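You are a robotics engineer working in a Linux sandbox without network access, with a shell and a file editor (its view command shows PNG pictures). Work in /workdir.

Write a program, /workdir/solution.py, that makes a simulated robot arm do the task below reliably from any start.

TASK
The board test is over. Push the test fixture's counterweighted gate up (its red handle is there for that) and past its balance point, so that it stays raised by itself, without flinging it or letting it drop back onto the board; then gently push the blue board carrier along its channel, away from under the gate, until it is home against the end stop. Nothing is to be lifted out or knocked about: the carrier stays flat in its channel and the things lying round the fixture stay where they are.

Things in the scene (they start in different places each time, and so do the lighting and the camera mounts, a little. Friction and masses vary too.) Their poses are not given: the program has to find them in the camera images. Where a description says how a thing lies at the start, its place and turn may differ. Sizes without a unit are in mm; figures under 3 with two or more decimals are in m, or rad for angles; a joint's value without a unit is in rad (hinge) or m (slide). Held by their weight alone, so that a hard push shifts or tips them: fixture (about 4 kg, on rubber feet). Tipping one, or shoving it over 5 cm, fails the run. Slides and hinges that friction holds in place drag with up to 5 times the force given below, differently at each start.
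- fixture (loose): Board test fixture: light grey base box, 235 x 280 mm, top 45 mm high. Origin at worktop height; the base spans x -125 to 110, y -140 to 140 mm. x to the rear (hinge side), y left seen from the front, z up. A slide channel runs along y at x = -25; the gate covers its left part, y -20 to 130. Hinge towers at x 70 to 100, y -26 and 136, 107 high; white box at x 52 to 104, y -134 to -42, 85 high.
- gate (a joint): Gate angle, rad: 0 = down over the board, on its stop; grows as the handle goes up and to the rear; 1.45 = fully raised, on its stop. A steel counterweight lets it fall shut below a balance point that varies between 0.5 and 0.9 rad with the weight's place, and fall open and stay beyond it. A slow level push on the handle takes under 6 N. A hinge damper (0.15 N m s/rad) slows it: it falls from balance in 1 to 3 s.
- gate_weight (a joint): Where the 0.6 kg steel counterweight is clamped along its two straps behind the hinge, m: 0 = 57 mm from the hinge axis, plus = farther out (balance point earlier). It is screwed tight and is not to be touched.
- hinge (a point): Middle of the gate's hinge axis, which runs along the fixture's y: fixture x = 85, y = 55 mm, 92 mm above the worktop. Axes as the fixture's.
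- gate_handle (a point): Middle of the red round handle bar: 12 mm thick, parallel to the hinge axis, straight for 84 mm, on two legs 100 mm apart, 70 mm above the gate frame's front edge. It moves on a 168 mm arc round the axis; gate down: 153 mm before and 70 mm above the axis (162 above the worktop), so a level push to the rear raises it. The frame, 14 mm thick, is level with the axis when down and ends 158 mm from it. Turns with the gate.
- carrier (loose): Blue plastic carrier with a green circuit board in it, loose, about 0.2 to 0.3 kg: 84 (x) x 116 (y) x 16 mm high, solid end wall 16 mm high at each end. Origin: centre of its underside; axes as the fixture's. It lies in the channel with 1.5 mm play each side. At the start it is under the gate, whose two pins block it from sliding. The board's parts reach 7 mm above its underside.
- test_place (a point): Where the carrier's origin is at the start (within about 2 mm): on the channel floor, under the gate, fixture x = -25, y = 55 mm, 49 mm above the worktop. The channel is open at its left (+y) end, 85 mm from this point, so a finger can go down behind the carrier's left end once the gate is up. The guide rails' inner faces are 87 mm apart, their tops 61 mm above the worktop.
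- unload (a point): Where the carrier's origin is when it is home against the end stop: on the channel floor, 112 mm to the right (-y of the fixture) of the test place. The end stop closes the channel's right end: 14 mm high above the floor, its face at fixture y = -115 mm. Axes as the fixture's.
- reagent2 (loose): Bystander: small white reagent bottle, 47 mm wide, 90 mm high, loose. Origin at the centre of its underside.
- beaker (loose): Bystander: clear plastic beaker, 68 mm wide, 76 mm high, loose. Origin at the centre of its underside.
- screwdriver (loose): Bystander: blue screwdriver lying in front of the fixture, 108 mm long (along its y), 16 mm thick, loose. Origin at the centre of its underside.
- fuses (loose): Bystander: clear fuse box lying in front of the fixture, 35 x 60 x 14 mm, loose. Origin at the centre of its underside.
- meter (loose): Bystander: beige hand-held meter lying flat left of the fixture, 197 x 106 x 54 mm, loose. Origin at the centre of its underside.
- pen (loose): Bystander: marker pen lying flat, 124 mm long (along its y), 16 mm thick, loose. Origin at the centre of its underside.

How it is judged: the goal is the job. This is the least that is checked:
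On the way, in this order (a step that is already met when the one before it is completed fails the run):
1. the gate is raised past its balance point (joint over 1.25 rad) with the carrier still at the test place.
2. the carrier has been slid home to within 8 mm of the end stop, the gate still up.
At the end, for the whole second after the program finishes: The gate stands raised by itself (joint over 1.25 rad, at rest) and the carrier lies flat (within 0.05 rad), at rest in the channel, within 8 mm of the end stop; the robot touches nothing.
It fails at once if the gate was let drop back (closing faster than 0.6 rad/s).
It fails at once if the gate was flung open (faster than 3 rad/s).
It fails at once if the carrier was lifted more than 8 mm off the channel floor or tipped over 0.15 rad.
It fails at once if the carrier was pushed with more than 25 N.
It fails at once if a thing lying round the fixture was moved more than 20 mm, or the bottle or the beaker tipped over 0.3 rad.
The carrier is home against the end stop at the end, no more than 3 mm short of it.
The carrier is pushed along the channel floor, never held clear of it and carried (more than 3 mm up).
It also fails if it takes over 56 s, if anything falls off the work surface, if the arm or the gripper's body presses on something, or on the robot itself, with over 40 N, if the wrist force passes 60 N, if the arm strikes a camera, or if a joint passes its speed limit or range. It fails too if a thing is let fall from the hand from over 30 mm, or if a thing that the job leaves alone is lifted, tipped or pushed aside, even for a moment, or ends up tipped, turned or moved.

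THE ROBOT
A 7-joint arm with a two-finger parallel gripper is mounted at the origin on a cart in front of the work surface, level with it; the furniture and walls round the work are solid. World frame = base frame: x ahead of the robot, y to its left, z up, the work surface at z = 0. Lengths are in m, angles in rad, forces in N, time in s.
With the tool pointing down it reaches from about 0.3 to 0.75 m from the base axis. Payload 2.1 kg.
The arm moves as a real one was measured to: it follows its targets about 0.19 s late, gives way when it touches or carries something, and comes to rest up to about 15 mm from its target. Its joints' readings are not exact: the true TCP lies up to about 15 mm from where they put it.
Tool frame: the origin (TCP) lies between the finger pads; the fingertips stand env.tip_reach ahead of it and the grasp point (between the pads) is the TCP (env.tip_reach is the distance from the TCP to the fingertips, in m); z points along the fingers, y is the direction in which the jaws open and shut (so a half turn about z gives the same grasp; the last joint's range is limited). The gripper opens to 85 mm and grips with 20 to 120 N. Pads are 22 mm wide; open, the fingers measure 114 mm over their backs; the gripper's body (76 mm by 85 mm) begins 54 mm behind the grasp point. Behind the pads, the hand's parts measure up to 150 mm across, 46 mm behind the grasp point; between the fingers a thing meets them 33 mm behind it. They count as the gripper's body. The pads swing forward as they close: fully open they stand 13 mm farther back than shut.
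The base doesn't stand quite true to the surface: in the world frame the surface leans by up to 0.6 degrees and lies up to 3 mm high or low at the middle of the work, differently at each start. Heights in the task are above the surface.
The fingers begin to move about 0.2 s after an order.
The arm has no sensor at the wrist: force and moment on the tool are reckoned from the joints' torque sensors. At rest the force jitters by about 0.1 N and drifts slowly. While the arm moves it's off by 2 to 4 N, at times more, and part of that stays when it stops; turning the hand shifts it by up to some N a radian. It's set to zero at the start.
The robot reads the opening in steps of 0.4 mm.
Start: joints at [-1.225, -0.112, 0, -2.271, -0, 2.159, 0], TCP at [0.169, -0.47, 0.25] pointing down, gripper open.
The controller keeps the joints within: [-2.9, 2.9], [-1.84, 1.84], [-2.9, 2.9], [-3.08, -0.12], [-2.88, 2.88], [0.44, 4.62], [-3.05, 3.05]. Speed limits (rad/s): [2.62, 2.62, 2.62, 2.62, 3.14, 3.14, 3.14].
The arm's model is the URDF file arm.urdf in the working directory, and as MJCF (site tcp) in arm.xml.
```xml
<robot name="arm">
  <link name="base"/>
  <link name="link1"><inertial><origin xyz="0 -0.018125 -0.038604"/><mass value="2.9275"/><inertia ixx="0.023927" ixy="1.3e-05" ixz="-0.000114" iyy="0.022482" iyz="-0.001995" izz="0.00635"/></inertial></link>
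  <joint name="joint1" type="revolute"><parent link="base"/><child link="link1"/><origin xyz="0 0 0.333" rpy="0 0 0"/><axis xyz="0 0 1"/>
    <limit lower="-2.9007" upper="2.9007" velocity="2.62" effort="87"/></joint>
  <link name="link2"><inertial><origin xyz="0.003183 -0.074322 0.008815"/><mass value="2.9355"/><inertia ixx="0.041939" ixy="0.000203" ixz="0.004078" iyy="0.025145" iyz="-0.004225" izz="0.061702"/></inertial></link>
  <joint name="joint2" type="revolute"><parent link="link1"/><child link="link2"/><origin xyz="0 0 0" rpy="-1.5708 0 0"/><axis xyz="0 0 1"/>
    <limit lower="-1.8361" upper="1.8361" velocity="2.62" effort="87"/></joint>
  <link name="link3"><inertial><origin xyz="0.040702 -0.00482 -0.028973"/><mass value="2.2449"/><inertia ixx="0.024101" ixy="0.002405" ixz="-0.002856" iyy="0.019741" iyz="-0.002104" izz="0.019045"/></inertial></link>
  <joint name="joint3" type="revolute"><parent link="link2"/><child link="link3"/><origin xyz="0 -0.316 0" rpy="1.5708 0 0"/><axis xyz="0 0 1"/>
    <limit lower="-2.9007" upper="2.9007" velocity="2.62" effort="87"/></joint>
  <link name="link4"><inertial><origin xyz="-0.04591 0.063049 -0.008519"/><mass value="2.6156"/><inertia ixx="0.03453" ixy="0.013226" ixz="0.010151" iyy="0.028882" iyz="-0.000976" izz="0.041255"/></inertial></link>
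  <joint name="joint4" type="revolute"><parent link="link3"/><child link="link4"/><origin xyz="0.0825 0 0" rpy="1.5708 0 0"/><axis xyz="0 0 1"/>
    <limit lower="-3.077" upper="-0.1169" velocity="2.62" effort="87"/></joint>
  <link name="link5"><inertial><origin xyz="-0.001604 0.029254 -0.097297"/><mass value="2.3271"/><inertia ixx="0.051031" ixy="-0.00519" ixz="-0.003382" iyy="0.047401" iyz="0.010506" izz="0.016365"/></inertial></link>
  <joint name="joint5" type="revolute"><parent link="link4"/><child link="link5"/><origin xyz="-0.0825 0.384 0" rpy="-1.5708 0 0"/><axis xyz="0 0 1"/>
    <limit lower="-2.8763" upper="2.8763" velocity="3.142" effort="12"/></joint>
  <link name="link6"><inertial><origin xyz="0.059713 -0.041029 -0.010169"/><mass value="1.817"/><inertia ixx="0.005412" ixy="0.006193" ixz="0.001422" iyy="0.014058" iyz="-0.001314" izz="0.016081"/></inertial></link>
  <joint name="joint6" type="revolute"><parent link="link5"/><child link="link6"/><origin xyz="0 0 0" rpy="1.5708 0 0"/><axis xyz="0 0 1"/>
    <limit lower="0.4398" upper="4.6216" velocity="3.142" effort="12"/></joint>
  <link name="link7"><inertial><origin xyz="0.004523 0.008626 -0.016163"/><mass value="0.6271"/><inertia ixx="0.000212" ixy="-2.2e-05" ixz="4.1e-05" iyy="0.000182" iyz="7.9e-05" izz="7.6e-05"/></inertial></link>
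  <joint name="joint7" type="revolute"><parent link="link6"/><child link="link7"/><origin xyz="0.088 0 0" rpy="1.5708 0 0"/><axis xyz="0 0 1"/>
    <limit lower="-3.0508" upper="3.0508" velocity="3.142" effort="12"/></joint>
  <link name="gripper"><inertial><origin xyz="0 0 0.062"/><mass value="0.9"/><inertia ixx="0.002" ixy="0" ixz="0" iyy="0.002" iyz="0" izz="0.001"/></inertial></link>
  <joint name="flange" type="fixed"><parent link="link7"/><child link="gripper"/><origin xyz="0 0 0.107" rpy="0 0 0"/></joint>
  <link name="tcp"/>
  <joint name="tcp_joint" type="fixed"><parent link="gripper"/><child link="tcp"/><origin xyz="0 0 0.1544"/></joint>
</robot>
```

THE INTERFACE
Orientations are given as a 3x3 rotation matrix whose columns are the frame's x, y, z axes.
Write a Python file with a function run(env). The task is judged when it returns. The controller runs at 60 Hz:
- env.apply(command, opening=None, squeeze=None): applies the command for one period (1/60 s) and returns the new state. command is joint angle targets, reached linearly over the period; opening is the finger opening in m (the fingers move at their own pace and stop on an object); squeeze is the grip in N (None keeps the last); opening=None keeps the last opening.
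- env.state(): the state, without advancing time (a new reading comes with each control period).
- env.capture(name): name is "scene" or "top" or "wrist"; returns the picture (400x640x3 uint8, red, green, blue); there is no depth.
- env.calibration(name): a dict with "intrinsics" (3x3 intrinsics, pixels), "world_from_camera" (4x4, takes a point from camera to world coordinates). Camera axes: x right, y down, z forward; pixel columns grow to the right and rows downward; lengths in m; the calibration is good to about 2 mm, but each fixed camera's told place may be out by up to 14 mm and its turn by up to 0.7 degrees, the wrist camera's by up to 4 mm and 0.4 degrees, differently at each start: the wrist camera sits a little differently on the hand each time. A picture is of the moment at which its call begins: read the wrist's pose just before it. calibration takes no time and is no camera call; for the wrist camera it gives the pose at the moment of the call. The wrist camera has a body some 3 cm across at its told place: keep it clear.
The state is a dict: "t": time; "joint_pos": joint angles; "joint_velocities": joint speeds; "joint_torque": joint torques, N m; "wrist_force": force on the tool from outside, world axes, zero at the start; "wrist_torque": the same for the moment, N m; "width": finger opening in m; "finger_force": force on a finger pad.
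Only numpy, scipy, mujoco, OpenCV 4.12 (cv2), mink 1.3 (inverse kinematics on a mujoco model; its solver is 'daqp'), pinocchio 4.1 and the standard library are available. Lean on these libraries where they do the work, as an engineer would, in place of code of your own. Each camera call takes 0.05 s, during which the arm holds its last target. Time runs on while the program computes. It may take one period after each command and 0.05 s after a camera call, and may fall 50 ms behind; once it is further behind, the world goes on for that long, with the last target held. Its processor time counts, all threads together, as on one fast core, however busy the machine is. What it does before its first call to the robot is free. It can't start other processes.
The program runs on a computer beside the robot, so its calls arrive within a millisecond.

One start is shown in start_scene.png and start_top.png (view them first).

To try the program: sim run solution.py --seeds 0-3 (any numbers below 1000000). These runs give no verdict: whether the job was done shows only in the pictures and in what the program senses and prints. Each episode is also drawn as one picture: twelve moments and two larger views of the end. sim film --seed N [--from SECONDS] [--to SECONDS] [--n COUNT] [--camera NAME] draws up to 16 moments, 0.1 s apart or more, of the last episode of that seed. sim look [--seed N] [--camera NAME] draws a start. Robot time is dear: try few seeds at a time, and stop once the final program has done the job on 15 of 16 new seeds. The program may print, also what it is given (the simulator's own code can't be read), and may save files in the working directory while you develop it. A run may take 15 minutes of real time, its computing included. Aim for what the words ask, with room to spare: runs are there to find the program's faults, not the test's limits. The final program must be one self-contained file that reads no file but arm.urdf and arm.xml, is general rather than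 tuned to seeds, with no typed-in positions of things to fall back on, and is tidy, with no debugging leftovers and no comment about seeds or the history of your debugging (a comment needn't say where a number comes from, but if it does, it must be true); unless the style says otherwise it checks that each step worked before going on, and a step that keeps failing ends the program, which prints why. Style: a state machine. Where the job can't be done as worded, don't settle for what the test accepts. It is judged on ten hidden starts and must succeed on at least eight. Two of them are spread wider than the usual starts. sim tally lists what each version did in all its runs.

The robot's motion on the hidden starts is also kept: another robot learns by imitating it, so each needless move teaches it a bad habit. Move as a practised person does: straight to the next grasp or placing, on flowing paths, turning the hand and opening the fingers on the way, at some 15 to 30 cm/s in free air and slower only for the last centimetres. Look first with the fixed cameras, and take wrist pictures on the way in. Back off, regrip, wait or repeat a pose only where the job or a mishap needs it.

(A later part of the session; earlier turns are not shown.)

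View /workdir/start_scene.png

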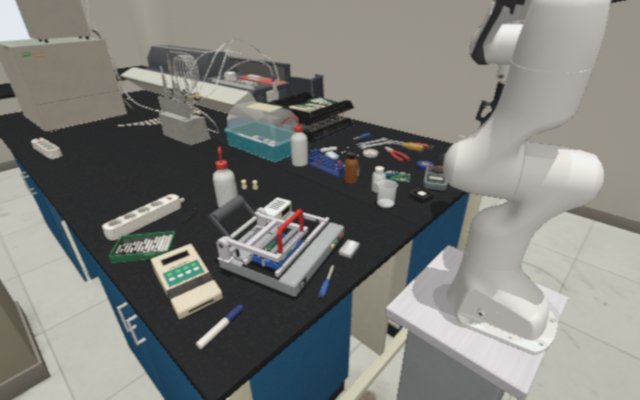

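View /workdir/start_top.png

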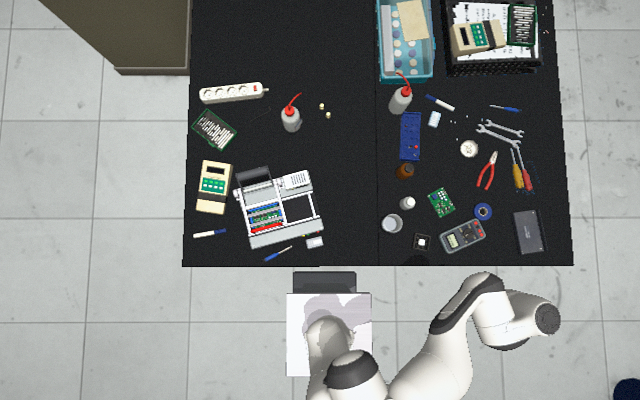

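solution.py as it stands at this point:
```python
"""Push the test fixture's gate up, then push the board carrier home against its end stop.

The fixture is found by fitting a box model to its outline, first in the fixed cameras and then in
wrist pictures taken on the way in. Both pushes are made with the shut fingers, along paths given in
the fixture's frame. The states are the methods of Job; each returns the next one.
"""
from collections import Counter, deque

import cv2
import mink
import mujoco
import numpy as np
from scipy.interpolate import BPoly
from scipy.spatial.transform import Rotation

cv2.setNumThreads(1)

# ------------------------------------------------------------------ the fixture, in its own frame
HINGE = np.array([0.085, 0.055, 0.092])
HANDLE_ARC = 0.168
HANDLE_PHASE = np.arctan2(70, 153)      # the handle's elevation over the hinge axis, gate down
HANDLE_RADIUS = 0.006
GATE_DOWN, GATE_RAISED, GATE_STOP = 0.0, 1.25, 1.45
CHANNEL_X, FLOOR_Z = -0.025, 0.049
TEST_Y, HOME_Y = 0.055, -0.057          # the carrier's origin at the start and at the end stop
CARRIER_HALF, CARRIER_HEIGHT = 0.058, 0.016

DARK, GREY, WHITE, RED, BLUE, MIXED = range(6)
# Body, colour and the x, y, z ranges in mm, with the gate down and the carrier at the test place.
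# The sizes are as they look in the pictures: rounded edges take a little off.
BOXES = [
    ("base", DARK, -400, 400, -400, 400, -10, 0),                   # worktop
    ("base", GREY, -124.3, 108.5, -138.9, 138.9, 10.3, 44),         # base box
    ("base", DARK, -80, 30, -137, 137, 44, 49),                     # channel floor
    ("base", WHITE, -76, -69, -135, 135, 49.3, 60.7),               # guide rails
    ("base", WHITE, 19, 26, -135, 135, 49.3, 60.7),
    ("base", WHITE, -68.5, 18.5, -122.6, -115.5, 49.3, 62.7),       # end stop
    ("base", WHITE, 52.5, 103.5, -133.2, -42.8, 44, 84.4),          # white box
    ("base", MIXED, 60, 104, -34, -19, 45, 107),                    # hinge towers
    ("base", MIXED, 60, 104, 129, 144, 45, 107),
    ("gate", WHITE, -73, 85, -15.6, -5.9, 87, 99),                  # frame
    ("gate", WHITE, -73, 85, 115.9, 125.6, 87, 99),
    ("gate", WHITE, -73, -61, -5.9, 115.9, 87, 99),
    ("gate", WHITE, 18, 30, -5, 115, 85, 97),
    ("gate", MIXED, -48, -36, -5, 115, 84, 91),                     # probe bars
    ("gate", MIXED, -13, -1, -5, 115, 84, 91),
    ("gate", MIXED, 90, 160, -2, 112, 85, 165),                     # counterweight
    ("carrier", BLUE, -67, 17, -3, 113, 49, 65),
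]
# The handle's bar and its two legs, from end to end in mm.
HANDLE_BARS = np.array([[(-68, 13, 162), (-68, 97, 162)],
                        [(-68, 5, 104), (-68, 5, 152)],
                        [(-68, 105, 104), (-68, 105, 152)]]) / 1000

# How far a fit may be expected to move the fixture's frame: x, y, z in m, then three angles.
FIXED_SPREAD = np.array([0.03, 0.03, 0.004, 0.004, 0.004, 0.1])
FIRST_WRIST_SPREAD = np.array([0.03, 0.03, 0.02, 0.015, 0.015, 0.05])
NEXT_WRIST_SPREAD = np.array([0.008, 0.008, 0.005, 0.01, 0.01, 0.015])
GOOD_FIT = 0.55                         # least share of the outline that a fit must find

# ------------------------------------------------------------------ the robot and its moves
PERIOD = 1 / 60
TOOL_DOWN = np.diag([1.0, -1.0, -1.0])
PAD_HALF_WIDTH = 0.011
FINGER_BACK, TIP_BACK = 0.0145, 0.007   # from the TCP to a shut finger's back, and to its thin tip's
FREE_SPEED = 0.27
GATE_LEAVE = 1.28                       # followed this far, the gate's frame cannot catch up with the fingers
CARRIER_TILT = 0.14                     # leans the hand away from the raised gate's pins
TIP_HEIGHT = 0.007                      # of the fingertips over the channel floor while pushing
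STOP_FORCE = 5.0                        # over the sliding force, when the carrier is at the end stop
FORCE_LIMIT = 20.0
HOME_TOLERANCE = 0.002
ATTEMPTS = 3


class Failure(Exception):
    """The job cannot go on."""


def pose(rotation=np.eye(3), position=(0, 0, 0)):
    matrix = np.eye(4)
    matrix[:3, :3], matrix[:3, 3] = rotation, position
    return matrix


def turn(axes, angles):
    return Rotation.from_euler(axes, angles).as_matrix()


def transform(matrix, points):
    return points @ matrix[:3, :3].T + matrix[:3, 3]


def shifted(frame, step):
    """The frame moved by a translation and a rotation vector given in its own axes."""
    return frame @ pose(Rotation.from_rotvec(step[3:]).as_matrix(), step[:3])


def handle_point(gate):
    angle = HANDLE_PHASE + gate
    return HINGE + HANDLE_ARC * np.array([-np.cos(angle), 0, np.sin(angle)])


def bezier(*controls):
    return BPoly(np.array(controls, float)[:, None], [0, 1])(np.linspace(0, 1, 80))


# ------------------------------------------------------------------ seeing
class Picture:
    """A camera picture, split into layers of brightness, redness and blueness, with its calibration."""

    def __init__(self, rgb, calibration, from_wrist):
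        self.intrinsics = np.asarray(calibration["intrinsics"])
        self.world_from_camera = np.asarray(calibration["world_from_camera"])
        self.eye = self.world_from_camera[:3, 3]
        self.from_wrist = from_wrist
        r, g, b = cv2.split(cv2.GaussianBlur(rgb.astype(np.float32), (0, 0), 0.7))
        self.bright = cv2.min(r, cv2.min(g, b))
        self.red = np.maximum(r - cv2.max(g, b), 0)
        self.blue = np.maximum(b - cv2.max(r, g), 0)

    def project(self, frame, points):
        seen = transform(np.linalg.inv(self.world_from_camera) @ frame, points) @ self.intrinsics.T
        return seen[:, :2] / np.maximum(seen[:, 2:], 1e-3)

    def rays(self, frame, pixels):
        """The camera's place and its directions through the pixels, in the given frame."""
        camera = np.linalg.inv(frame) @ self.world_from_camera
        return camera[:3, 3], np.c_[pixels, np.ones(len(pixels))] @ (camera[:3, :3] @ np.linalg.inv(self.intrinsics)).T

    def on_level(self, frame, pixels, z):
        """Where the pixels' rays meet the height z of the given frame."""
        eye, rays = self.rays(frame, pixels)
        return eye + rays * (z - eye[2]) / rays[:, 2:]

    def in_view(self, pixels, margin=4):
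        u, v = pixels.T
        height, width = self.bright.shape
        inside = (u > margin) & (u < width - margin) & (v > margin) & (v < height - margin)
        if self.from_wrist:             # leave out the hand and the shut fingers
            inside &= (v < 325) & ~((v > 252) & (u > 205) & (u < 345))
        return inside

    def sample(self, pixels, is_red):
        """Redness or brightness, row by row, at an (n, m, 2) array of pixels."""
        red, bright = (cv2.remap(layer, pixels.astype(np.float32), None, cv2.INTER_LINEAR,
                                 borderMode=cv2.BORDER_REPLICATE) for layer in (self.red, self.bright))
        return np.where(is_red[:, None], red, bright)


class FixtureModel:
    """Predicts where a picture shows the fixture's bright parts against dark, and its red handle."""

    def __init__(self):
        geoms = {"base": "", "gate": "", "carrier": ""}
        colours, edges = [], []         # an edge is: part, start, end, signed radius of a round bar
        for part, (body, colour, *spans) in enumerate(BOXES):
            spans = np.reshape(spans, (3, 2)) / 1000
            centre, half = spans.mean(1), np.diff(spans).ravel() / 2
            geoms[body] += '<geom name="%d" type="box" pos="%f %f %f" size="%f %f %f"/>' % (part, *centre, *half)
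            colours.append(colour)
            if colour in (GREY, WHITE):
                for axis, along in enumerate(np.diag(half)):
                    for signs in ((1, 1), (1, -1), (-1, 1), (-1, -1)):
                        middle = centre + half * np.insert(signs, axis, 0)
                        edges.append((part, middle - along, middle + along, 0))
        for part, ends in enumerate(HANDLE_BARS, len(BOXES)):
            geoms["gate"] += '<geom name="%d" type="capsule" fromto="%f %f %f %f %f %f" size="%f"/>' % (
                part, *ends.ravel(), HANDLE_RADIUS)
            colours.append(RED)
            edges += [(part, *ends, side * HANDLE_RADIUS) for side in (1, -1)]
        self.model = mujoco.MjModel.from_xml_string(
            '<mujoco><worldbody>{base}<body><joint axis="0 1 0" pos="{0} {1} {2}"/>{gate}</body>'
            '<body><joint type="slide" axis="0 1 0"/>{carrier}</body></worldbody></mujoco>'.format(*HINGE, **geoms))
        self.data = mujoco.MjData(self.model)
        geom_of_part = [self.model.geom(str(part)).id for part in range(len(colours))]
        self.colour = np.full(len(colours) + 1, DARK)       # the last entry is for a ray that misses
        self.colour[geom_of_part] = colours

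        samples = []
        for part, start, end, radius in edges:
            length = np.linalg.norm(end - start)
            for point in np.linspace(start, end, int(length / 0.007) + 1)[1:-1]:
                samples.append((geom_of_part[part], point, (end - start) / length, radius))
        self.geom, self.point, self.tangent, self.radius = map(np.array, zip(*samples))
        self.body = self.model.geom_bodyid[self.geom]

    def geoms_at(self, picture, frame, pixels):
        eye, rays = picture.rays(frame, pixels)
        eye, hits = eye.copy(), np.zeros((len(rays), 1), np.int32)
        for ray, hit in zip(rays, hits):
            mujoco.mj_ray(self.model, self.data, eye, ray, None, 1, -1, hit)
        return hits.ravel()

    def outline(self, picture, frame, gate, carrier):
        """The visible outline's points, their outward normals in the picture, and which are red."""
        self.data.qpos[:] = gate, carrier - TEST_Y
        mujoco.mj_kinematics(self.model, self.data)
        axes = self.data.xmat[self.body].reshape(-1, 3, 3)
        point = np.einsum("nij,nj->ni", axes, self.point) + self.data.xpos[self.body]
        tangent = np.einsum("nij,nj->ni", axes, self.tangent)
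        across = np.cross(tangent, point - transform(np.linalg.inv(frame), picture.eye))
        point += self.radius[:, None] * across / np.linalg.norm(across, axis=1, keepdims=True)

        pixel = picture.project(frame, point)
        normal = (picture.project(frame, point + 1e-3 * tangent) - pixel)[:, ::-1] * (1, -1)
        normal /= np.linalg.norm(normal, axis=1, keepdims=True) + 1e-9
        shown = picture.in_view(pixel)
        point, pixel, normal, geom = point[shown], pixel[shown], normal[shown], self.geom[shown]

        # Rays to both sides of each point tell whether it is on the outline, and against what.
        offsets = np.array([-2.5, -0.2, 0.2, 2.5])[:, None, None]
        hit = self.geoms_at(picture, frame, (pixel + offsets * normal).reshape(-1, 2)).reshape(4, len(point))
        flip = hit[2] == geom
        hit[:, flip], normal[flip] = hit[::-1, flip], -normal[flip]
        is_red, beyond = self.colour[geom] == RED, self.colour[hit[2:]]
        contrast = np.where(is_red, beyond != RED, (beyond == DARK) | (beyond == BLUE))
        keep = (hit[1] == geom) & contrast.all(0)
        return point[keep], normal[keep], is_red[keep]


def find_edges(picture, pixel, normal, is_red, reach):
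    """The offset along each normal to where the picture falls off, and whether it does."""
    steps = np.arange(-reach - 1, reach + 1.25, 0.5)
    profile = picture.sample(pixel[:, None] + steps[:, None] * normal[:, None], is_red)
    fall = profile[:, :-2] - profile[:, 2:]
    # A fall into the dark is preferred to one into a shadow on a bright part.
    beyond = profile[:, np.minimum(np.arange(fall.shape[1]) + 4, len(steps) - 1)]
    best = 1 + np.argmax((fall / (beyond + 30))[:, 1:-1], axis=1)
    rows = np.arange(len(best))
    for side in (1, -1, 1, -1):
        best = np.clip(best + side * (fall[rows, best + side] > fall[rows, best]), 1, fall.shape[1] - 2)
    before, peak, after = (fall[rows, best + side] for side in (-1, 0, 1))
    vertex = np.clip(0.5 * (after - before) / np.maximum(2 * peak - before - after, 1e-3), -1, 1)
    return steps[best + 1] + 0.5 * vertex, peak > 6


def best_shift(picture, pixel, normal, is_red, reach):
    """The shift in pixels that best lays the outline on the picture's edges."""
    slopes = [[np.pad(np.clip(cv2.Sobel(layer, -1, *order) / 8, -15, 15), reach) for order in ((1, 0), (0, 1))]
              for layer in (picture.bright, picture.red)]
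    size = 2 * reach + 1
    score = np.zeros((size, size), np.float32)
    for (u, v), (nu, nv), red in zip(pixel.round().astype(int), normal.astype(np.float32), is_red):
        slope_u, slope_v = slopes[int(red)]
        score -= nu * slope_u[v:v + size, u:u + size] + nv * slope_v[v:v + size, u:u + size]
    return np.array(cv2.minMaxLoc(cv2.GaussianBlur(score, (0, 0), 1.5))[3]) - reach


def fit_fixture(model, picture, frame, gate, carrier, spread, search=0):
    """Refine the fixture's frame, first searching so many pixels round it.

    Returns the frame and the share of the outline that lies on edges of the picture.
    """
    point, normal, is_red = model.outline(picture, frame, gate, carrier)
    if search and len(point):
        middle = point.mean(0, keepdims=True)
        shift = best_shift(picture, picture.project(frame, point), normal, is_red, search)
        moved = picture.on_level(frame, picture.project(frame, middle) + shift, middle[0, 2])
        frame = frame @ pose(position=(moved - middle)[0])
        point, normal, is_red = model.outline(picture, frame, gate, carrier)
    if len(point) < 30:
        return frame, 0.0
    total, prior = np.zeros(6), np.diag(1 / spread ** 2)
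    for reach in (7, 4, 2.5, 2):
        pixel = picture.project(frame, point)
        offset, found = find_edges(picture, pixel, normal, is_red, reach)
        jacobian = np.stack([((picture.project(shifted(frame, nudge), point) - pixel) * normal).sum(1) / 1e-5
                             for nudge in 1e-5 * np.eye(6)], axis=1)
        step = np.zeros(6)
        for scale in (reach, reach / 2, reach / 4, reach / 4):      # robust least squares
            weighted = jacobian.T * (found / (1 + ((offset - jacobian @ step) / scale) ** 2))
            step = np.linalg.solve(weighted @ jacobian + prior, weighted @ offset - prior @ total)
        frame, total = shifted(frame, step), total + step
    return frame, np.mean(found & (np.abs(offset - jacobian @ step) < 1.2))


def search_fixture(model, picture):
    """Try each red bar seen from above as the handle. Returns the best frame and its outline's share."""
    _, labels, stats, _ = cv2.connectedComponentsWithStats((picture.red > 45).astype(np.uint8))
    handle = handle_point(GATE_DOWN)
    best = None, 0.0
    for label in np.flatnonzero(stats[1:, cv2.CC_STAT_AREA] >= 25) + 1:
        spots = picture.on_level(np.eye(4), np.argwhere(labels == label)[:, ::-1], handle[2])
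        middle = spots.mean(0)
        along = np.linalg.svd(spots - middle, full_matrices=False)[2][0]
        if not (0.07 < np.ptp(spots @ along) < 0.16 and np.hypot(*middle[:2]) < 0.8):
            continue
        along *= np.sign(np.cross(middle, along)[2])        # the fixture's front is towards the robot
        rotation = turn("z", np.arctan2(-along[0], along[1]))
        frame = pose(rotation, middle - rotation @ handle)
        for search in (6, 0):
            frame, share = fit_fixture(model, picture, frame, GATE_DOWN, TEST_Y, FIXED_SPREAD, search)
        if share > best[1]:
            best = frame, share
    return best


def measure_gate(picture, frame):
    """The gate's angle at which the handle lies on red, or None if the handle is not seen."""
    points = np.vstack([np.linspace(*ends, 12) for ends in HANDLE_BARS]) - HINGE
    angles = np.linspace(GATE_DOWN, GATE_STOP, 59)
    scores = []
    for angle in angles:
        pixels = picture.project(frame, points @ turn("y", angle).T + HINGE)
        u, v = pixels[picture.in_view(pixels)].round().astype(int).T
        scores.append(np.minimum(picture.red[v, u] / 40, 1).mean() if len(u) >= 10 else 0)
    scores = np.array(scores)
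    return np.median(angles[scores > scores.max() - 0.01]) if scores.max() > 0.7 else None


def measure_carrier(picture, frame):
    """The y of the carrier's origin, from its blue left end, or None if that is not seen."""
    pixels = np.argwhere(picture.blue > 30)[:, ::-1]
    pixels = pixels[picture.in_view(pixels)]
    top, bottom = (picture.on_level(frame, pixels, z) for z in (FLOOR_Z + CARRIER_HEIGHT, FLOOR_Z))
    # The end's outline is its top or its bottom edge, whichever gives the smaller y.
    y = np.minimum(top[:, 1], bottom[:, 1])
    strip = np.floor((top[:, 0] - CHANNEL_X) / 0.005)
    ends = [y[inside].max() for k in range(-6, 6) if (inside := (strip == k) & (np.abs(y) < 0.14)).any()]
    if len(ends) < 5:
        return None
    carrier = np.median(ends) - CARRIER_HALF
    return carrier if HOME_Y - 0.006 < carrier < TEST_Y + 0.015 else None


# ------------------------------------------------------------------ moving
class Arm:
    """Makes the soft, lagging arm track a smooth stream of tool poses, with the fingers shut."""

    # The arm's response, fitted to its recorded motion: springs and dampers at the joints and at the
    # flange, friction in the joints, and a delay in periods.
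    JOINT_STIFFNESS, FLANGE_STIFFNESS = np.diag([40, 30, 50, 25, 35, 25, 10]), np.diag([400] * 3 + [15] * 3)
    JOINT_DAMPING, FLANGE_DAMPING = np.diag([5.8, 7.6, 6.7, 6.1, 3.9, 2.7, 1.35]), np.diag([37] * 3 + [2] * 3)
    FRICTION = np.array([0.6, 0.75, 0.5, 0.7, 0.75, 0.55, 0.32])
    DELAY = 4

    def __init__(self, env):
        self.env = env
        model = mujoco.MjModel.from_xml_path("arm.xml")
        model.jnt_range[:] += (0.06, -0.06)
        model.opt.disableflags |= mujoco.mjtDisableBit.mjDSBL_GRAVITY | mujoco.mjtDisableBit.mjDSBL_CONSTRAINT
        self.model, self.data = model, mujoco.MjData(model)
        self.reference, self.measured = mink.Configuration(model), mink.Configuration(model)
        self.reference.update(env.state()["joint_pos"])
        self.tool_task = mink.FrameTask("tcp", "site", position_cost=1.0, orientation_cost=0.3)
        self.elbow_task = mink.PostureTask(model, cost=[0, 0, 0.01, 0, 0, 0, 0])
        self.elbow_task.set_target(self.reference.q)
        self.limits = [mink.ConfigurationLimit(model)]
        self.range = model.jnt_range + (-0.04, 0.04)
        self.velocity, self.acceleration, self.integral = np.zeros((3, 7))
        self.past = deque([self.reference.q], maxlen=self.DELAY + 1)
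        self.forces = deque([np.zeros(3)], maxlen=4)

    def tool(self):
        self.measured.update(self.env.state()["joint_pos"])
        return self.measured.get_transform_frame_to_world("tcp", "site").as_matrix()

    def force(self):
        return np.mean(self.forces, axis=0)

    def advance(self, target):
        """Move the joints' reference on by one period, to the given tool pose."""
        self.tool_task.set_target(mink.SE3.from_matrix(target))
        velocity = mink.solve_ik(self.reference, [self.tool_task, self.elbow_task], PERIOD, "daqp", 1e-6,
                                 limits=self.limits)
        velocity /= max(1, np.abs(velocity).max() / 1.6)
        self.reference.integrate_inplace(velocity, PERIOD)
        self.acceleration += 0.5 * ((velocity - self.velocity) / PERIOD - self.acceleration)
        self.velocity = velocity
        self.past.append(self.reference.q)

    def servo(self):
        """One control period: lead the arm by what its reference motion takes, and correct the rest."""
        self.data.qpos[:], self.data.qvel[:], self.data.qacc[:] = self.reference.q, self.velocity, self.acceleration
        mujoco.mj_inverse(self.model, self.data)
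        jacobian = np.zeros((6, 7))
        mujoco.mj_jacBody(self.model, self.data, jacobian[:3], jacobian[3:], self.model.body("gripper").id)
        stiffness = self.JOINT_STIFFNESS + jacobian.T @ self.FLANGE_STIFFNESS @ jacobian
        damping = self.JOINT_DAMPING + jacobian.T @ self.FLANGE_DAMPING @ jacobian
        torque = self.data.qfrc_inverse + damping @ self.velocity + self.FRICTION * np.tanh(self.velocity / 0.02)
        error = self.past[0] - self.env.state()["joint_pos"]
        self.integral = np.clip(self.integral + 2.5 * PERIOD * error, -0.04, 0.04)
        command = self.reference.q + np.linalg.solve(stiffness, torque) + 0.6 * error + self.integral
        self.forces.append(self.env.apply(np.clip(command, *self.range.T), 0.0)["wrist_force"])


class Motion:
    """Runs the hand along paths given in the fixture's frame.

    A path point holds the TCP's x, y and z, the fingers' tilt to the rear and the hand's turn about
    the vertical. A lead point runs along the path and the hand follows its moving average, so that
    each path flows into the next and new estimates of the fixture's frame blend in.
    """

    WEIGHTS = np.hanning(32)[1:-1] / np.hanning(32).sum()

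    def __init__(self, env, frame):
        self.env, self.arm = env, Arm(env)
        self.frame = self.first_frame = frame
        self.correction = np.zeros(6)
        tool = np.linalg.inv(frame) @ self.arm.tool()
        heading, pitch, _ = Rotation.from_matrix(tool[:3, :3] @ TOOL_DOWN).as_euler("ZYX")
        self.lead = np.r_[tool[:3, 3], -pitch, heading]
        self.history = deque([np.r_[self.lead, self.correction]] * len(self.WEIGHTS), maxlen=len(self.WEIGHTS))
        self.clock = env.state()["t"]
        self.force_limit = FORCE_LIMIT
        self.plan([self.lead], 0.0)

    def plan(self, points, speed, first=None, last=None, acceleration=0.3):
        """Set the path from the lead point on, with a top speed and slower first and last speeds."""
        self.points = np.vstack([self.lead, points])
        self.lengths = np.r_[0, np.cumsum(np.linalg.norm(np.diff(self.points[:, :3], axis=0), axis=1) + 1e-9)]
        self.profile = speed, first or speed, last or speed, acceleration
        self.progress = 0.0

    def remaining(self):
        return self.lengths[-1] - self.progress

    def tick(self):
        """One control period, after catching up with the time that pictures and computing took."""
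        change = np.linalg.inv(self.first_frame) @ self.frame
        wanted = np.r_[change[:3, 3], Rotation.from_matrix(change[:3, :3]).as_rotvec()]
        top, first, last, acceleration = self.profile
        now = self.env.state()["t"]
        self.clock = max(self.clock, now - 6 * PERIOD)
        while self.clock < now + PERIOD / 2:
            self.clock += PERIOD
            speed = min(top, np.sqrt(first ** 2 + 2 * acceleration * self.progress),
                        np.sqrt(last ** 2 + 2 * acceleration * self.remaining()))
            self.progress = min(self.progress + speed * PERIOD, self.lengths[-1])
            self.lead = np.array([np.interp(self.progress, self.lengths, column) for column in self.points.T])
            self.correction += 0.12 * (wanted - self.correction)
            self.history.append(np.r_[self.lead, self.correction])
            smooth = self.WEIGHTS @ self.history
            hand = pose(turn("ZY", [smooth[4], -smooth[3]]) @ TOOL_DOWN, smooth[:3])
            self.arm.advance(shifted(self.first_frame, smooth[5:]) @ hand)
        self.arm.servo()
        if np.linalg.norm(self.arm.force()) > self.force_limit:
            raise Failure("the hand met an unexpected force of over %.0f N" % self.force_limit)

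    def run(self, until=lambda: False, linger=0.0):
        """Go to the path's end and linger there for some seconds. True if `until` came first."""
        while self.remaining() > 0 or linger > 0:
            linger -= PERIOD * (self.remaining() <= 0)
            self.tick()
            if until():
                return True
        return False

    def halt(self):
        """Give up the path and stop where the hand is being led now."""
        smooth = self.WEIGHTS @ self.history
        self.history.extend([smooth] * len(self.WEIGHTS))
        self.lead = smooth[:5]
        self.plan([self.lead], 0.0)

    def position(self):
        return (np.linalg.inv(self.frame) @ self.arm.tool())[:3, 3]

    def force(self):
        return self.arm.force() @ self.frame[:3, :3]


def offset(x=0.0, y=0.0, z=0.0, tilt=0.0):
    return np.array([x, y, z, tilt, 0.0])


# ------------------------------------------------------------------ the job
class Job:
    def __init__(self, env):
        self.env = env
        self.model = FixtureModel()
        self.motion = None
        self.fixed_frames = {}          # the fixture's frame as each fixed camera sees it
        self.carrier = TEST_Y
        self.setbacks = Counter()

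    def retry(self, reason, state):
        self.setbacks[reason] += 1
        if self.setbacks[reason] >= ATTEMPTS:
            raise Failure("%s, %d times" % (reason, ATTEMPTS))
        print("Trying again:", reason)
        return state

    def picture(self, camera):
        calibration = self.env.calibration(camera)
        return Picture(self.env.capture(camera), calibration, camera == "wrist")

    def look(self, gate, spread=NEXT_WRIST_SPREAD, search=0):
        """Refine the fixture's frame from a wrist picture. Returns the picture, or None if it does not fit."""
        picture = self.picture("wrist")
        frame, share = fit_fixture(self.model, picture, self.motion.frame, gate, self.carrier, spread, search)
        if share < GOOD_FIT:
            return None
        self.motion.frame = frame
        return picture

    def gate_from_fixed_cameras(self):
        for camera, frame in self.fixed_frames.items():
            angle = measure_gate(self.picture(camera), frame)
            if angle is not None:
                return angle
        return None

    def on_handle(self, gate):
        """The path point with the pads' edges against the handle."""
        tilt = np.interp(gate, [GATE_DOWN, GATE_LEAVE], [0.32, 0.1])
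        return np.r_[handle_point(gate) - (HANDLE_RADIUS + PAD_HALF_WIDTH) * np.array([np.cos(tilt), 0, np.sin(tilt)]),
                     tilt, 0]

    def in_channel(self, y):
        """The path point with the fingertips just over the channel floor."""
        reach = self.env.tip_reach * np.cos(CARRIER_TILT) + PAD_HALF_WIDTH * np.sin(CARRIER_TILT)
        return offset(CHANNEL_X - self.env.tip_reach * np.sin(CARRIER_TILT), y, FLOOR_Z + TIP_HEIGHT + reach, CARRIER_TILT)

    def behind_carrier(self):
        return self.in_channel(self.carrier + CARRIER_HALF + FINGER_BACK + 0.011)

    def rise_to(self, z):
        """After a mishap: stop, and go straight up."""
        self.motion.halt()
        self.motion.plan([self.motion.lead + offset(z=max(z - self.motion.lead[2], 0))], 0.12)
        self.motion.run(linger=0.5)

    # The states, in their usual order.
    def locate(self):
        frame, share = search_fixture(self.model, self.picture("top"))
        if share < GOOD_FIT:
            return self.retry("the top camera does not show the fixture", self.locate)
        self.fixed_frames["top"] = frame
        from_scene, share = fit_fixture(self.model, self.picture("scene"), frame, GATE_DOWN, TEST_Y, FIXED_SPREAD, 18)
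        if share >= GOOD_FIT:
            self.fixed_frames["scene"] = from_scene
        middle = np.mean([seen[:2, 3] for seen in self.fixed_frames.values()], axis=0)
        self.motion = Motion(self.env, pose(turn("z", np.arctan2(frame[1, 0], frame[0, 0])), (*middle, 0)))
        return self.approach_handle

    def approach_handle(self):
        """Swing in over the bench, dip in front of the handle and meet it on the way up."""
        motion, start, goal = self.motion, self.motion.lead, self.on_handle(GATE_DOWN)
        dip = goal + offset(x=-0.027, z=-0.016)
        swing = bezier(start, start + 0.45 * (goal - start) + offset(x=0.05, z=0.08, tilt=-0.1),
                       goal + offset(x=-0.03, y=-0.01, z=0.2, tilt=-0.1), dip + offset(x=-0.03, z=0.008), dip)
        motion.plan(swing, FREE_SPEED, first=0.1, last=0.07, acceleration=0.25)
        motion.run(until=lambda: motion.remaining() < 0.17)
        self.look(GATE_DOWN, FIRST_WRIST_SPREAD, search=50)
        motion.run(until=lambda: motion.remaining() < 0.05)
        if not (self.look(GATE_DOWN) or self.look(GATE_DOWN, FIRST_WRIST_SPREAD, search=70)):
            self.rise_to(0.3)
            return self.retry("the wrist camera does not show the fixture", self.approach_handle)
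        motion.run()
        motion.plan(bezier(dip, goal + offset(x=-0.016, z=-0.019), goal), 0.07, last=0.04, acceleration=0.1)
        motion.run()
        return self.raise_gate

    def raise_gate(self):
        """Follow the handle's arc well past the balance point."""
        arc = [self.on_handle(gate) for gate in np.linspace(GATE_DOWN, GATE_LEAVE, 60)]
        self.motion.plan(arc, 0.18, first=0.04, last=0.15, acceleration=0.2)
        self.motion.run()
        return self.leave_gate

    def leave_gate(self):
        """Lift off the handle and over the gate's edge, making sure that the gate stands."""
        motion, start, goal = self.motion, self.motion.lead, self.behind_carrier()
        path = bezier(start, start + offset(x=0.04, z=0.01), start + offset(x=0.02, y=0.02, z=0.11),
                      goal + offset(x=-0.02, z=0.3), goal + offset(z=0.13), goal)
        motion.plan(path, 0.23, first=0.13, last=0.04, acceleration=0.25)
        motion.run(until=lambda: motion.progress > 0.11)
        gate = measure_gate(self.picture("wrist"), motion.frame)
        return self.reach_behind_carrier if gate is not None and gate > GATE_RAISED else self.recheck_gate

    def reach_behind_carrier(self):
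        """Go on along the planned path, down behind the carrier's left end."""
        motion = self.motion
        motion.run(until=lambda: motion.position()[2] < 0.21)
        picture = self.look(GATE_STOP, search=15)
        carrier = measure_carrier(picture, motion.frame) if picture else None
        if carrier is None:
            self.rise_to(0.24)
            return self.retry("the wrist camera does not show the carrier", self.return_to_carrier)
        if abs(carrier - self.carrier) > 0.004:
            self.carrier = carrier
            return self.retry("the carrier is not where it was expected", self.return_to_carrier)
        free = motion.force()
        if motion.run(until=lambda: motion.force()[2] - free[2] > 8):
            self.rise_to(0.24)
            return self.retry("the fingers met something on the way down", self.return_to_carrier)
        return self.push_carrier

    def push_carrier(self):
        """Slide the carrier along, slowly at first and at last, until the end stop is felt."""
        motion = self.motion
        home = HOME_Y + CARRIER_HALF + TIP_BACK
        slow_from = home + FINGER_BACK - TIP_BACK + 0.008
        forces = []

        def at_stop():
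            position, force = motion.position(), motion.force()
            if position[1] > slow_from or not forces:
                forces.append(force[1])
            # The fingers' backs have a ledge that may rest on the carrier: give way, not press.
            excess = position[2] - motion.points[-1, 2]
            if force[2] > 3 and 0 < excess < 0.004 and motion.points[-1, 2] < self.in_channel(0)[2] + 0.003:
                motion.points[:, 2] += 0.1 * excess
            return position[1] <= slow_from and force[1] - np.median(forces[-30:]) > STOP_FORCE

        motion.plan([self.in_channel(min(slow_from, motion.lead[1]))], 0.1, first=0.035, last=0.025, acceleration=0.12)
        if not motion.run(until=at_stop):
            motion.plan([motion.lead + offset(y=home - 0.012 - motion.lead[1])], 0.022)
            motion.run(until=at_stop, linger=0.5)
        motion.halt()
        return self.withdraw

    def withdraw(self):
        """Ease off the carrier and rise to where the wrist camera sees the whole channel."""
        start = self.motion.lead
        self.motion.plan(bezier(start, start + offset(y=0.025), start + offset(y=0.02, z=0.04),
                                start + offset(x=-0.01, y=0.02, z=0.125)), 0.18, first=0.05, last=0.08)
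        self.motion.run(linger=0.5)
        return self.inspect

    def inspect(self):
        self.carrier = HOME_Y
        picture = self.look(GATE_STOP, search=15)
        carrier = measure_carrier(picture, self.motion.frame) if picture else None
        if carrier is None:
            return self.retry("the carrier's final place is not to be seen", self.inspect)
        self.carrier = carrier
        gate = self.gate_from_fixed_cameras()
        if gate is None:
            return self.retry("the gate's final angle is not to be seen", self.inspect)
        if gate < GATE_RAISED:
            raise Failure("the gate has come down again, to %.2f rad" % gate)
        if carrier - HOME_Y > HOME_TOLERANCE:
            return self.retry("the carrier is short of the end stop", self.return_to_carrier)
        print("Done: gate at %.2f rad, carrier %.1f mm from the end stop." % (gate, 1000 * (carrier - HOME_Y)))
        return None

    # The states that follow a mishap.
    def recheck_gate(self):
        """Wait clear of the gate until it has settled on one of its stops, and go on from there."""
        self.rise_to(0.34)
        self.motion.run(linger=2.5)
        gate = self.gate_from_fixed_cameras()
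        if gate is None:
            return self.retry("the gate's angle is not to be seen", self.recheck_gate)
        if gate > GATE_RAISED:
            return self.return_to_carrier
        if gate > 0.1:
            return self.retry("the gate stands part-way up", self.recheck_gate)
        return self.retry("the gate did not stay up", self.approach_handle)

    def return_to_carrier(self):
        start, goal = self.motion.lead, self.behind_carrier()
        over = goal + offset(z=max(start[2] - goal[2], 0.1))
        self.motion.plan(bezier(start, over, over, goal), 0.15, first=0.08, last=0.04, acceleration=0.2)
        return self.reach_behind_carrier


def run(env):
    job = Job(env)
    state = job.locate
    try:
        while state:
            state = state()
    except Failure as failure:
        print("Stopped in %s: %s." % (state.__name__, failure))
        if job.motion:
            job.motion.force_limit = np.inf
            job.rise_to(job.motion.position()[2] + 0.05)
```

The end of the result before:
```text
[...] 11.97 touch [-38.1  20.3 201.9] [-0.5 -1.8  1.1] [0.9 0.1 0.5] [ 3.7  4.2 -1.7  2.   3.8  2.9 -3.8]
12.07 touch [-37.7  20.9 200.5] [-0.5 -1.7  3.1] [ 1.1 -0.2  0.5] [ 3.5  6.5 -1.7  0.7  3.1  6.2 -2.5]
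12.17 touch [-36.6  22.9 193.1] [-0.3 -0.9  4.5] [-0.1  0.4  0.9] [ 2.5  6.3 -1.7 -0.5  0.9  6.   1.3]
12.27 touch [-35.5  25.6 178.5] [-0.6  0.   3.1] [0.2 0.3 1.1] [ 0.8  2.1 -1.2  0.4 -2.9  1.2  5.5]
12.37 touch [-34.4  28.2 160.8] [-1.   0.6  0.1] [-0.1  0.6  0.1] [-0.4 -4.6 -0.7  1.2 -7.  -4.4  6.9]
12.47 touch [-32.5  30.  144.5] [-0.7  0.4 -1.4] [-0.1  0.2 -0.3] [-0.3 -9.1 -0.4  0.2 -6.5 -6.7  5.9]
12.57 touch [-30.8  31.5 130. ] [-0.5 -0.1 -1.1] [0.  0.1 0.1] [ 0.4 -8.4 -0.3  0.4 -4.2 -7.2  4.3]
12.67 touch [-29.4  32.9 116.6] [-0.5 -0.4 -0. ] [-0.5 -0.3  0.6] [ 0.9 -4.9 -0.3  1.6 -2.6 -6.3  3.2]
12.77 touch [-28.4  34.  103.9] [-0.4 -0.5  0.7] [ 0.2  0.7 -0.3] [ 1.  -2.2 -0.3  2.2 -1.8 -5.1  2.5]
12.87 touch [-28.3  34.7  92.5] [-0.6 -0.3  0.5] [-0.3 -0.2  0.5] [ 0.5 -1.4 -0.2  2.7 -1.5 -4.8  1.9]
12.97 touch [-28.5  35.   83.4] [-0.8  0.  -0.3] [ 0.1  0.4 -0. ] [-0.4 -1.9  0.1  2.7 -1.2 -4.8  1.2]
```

```bash
cd /workdir; python - <<'E'
s=open('solution.py').read()
s=s.replace('''    pixels = np.argwhere(picture.blue > 30)[:, ::-1]
''','''    pixels = np.argwhere(picture.blue > np.maximum(20, 0.5 * cv2.dilate(picture.blue, np.ones((5, 5)))))[:, ::-1]
''')
s=s.replace('''        self.integral = np.clip(self.integral + 2.5 * PERIOD * error, -0.04, 0.04)
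''','''        if self.integrating:
            self.integral = np.clip(self.integral + 2.5 * PERIOD * error, -0.04, 0.04)
''').replace('''        self.past = deque(''','''        self.integrating = True
        self.past = deque(''')
s=s.replace('''            motion.plan([motion.lead + offset(y=home - 0.012 - motion.lead[1])], 0.022)
''','''            motion.arm.integrating = False      # so that the arm stays soft against the stop
            motion.plan([motion.lead + offset(y=home - 0.016 - motion.lead[1])], 0.025)
''')
a=s.index('        start = self.motion.lead\n        self.motion.plan(bezier(start, start + offset(y=0.025)');b=s.index('        return self.inspect\n')
s=s[:a]+'''        motion = self.motion
        free = motion.lead + offset(y=motion.position()[1] + 0.006 - motion.lead[1])
        motion.plan(bezier(free, free + offset(y=0.02), free + offset(y=0.018, z=0.04),
                           free + offset(x=-0.01, y=0.015, z=0.125)), 0.18, first=0.05, last=0.08)
        motion.run(until=lambda: motion.progress > 0.05)
        motion.arm.integrating = True
        motion.run(linger=0.5)
'''+s[b:]
s=s.replace('''        self.motion.halt()
        self.motion.plan([self.motion.lead + offset(z=max''','''        self.motion.halt()
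        self.motion.arm.integrating = True
        self.motion.plan([self.motion.lead + offset(z=max''')
open('solution.py','w').write(s)
E
cat > kin.py <<'E'
from solution import *
import solution,itertools
np.set_printoptions(precision=2,suppress=True,linewidth=200)
class Env:
    tip_reach=.019
    def __init__(s): s.t=0;s.q=np.array([-1.225,-0.112,0,-2.271,0,2.159,0]);s.log=[]
    def state(s): return dict(t=s.t,joint_pos=s.q,wrist_force=np.zeros(3))
    def apply(s,c,o):
        s.t+=1/60;s.q=s.m.arm.past[0].copy();s.log.append(np.r_[s.q,np.linalg.norm(s.m.arm.tool_task.compute_error(s.m.arm.reference)[:3])*1e3,abs(s.m.arm.velocity).max()]);return s.state()
solution.measure_gate=lambda *a:1.45;solution.measure_carrier=lambda *a:TEST_Y
Job.look=lambda *a,**k:1;Job.picture=lambda *a:1
for x,y,w in itertools.product((.42,.46,.67),(-.08,.27),(-.5,.5)):
    e=Env();j=Job(e);e.m=j.motion=Motion(e,pose(turn('z',w),(x,y,0)));st=j.approach_handle
    while st!=j.inspect: st=st()
    L=np.array(e.log);print(x,y,w,L.min(0)[:7],L.max(0),round(e.t,1))
E
OMP_NUM_THREADS=1 python kin.py; (cat solution.py; echo TOUCH=1; cat wrap.py) > dev.py; sim run dev.py --seeds 3,7,9 || sim run dev.py --seeds 3
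```

```text
0.42 -0.08 -0.5 [-1.23 -0.87 -0.45 -3.02 -0.85  2.12  0.  ] [ 0.47  0.09  0.   -2.16  0.    2.91  1.26 15.49  1.6 ] 11.8
0.42 -0.08 0.5 [-1.27 -1.07 -0.   -3.02 -0.    1.95 -1.78] [ 0.07 -0.02  1.01 -2.27  1.3   2.92  0.   33.64  1.6 ] 11.4
0.42 0.27 -0.5 [-1.23 -0.96 -0.   -2.85 -0.51  1.96  0.  ] [ 0.93  0.44  0.   -1.83  0.    2.7   1.8   0.03  1.04] 13.0
0.42 0.27 0.5 [-1.23 -1.11 -0.   -2.98 -0.31  1.93 -0.11] [ 0.86  0.17  0.   -1.94  0.01  2.93  0.5   0.03  1.07] 12.6
0.46 -0.08 -0.5 [-1.23 -0.73 -0.   -2.95 -0.54  2.11  0.  ] [ 0.13  0.18  0.   -2.02  0.    2.87  1.04  0.04  0.8 ] 11.9
0.46 -0.08 0.5 [-1.23 -0.75 -0.   -3.02 -0.    2.12 -1.32] [ 0.09  0.07  0.11 -2.25  0.61  2.91  0.    0.41  1.6 ] 11.4
0.46 0.27 -0.5 [-1.23 -0.88 -0.   -2.81 -0.5   1.97  0.  ] [ 0.87  0.51  0.   -1.69  0.    2.67  1.74  0.03  0.96] 13.0
0.46 0.27 0.5 [-1.23 -1.   -0.   -2.89 -0.24  1.99 -0.09] [ 0.81  0.22  0.   -1.81  0.    2.94  0.4   0.03  0.97] 12.6
0.67 -0.08 -0.5 [-1.23 -0.31 -0.   -2.41 -0.41  1.71  0.  ] [ 0.1   0.85  0.   -0.77  0.    2.72  0.91  0.05  1.44] 12.3
0.67 -0.08 0.5 [-1.23 -0.32 -0.   -2.42 -0.    1.95 -1.11] [ 0.04  0.52  0.   -1.35  0.49  2.71  0.    0.03  1.13] 11.8
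0.67 0.27 -0.5 [-1.23 -0.53 -0.04 -2.6  -0.41  1.6   0.  ] [ 0.63  1.17  0.   -0.44  0.    2.41  1.4  52.4   1.6 ] 13.3
0.67 0.27 0.5 [-1.23 -0.58 -0.   -2.64 -0.03  1.61 -0.16] [ 0.58  1.06  0.   -0.44  0.05  2.83  0.16 41.2   1.6 ] 12.8
seed 3: ran (17.15 s)
  peaks (forces smoothed over 0.04 s; joint_speed as a share of its limit): {'wrist_N': 7.85, 'joint_speed': 0.35}
  printed:
    fit 2.47 [-155.4 -109.6  275.3] 0.87 [476.5 114.2   5. ] [-16.  -28.1  38. ] d [ 9.9 -6.2  5. ]
    fit 2.98 [-133.9   14.1  221.1] 0.87 [476.  121.6   6.9] [ -4.4 -28.6  40.3] d [-0.2  7.4  1.9]
    measure_gate 1.4375; fit 6.95 [-25.2 135.5 197.6] 0.87 [475.7 122.7   7.3] [ -3.1 -22.5  41.1] d [-0.2  1.1  0.4]
    measure_carrier 0.0535; stop at [-28.    5.6  75.6]
    fit 11.98 [-38.   26.1 201.8] 0.87 [475.7 120.    6. ] [  4.5 -26.9  45. ] d [-0.1 -2.7 -1.3]
    measure_carrier -0.0564; measure_gate 1.425; Done: gate at 1.42 rad, carrier 0.6 mm from the end stop.
    approach [-2.1 -0.6 -3. ] raise_ga [-3.3 -1.7 -3. ] leave_ga [ 0.2 -1.1 -2.9] reach_be [-2.  -0.4 -2. ] push_car [-1.8  5.8 -2.4] withdraw [-2.3  7.2 -3. ] 
    true tip height in push 10.9
seed 7: ran (32.89 s, 0.06 s of it while the program computed)
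  peaks (forces smoothed over 0.04 s; joint_speed as a share of its limit): {'wrist_N': 2.44, 'joint_speed': 0.37}
  printed:
    fit 2.89 [-121.9 -118.1  270.5] 0.85 [482.  197.5  11.8] [   5.8  -27.7 -155.7] d [16.7 -2.4 11.8]
    fit 3.41 [-126.6    8.1  217.7] 0.86 [481.2 203.   11.6] [  15.3  -23.7 -152.6] d [-1.7  5.3 -0.2]
    measure_gate 1.45; fit 7.38 [-25.3 135.1 198.1] 0.85 [479.7 202.7  26.2] [  15.6  -27.7 -154. ] d [-1.1 -0.3 14.6]
    measure_carrier 0.0569; stop at [-27.9  -8.6  75.9]
    fit 12.86 [-37.6  11.4 201.7] 0.82 [479.1 211.1  28.6] [  20.9  -34.1 -151.5] d [-1.8  8.2  2.4]
    measure_carrier 0.0404; measure_gate 1.425; Trying again: the carrier is short of the end stop
    fit 12.97 [-34.6   4.3 199.5] 0.73 [479.2 210.3  28.4] [  20.6  -36.2 -151.6] d [ 0.2 -0.7 -0.2]
    measure_carrier 0.0412; stop at [-27.9  -8.6  75.9]
    fit 19.32 [-37.7  11.4 201.7] 0.82 [479.7 210.7  28.1] [  26.8  -43.6 -150.7] d [ 0.4  0.5 -0.3]
    measure_carrier 0.0418; measure_gate 1.425; Trying again: the carrier is short of the end stop
    fit 19.44 [-36.5  12.2 202.2] 0.77 [480.  210.3  28.2] [  25.3  -48.4 -151.3] d [ 0.4 -0.4  0.1]
    measure_carrier 0.0421; stop at [-27.9  -8.6  75.9]
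    fit 25.81 [-37.7  11.4 201.7] 0.82 [479.5 210.9  28.5] [  30.8  -46.8 -149.6] d [-0.6  0.5  0.3]
    measure_carrier 0.0418; measure_gate 1.425; Stopped in inspect: the carrier is short of the end stop, 3 times.
    approach [-2.5  1.4 -0.4] raise_ga [-3.8  1.5 -0.8] leave_ga [-2.6  0.2  0.2] reach_be [-2.6  0.2  1.2] push_car [-3.2 -0.3 -0.9] withdraw [-2.3  0.5  1.8] 
    true tip height in push 17.2
seed 9: ran (16.56 s, 0.07 s of it while the program computed)
  peaks (forces smoothed over 0.04 s; joint_speed as a share of its limit): {'wrist_N': 7.46, 'joint_speed': 0.41}
  printed:
    fit 2.26 [-210.5  -81.1  279.5] 0.86 [601.  -23.6   6.2] [-23.1  -0.6 149.3] d [  1.2 -13.7   6.2]
    fit 2.77 [-143.7   24.   223.3] 0.89 [602.1 -19.4   6.6] [-19.4  -5.4 150. ] d [1.7 4.  0.5]
    measure_gate 1.4375; fit 6.74 [-25.7 135.4 198. ] 0.7 [603.  -18.3   4.8] [-16.4 -11.  151.8] d [ 1.1  0.9 -1.8]
    measure_carrier 0.0551; stop at [-27.2  10.   77.2]
    fit 11.61 [-38.3  32.  201.6] 0.88 [600.7 -21.1   7.4] [-10.   -2.2 153.6] d [-2.7 -2.5  2.6]
    measure_carrier -0.0569; measure_gate 1.4375; Done: gate at 1.44 rad, carrier 0.1 mm from the end stop.
    approach [-2.2  1.6 -2.7] raise_ga [-5.3  1.4 -1. ] leave_ga [-0.5  0.9 -2.6] reach_be [-0.8  2.5 -1.9] push_car [-0.4  7.8 -0.6] withdraw [-0.1  9.1 -1.8] 
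    true tip height in push 5.5
seed 3 drawn, picture: /workdir/pics/film_21_3.png
seed 7 drawn, picture: /workdir/pics/film_21_7.png
seed 9 drawn, picture: /workdir/pics/film_21_9.png
3 run
```

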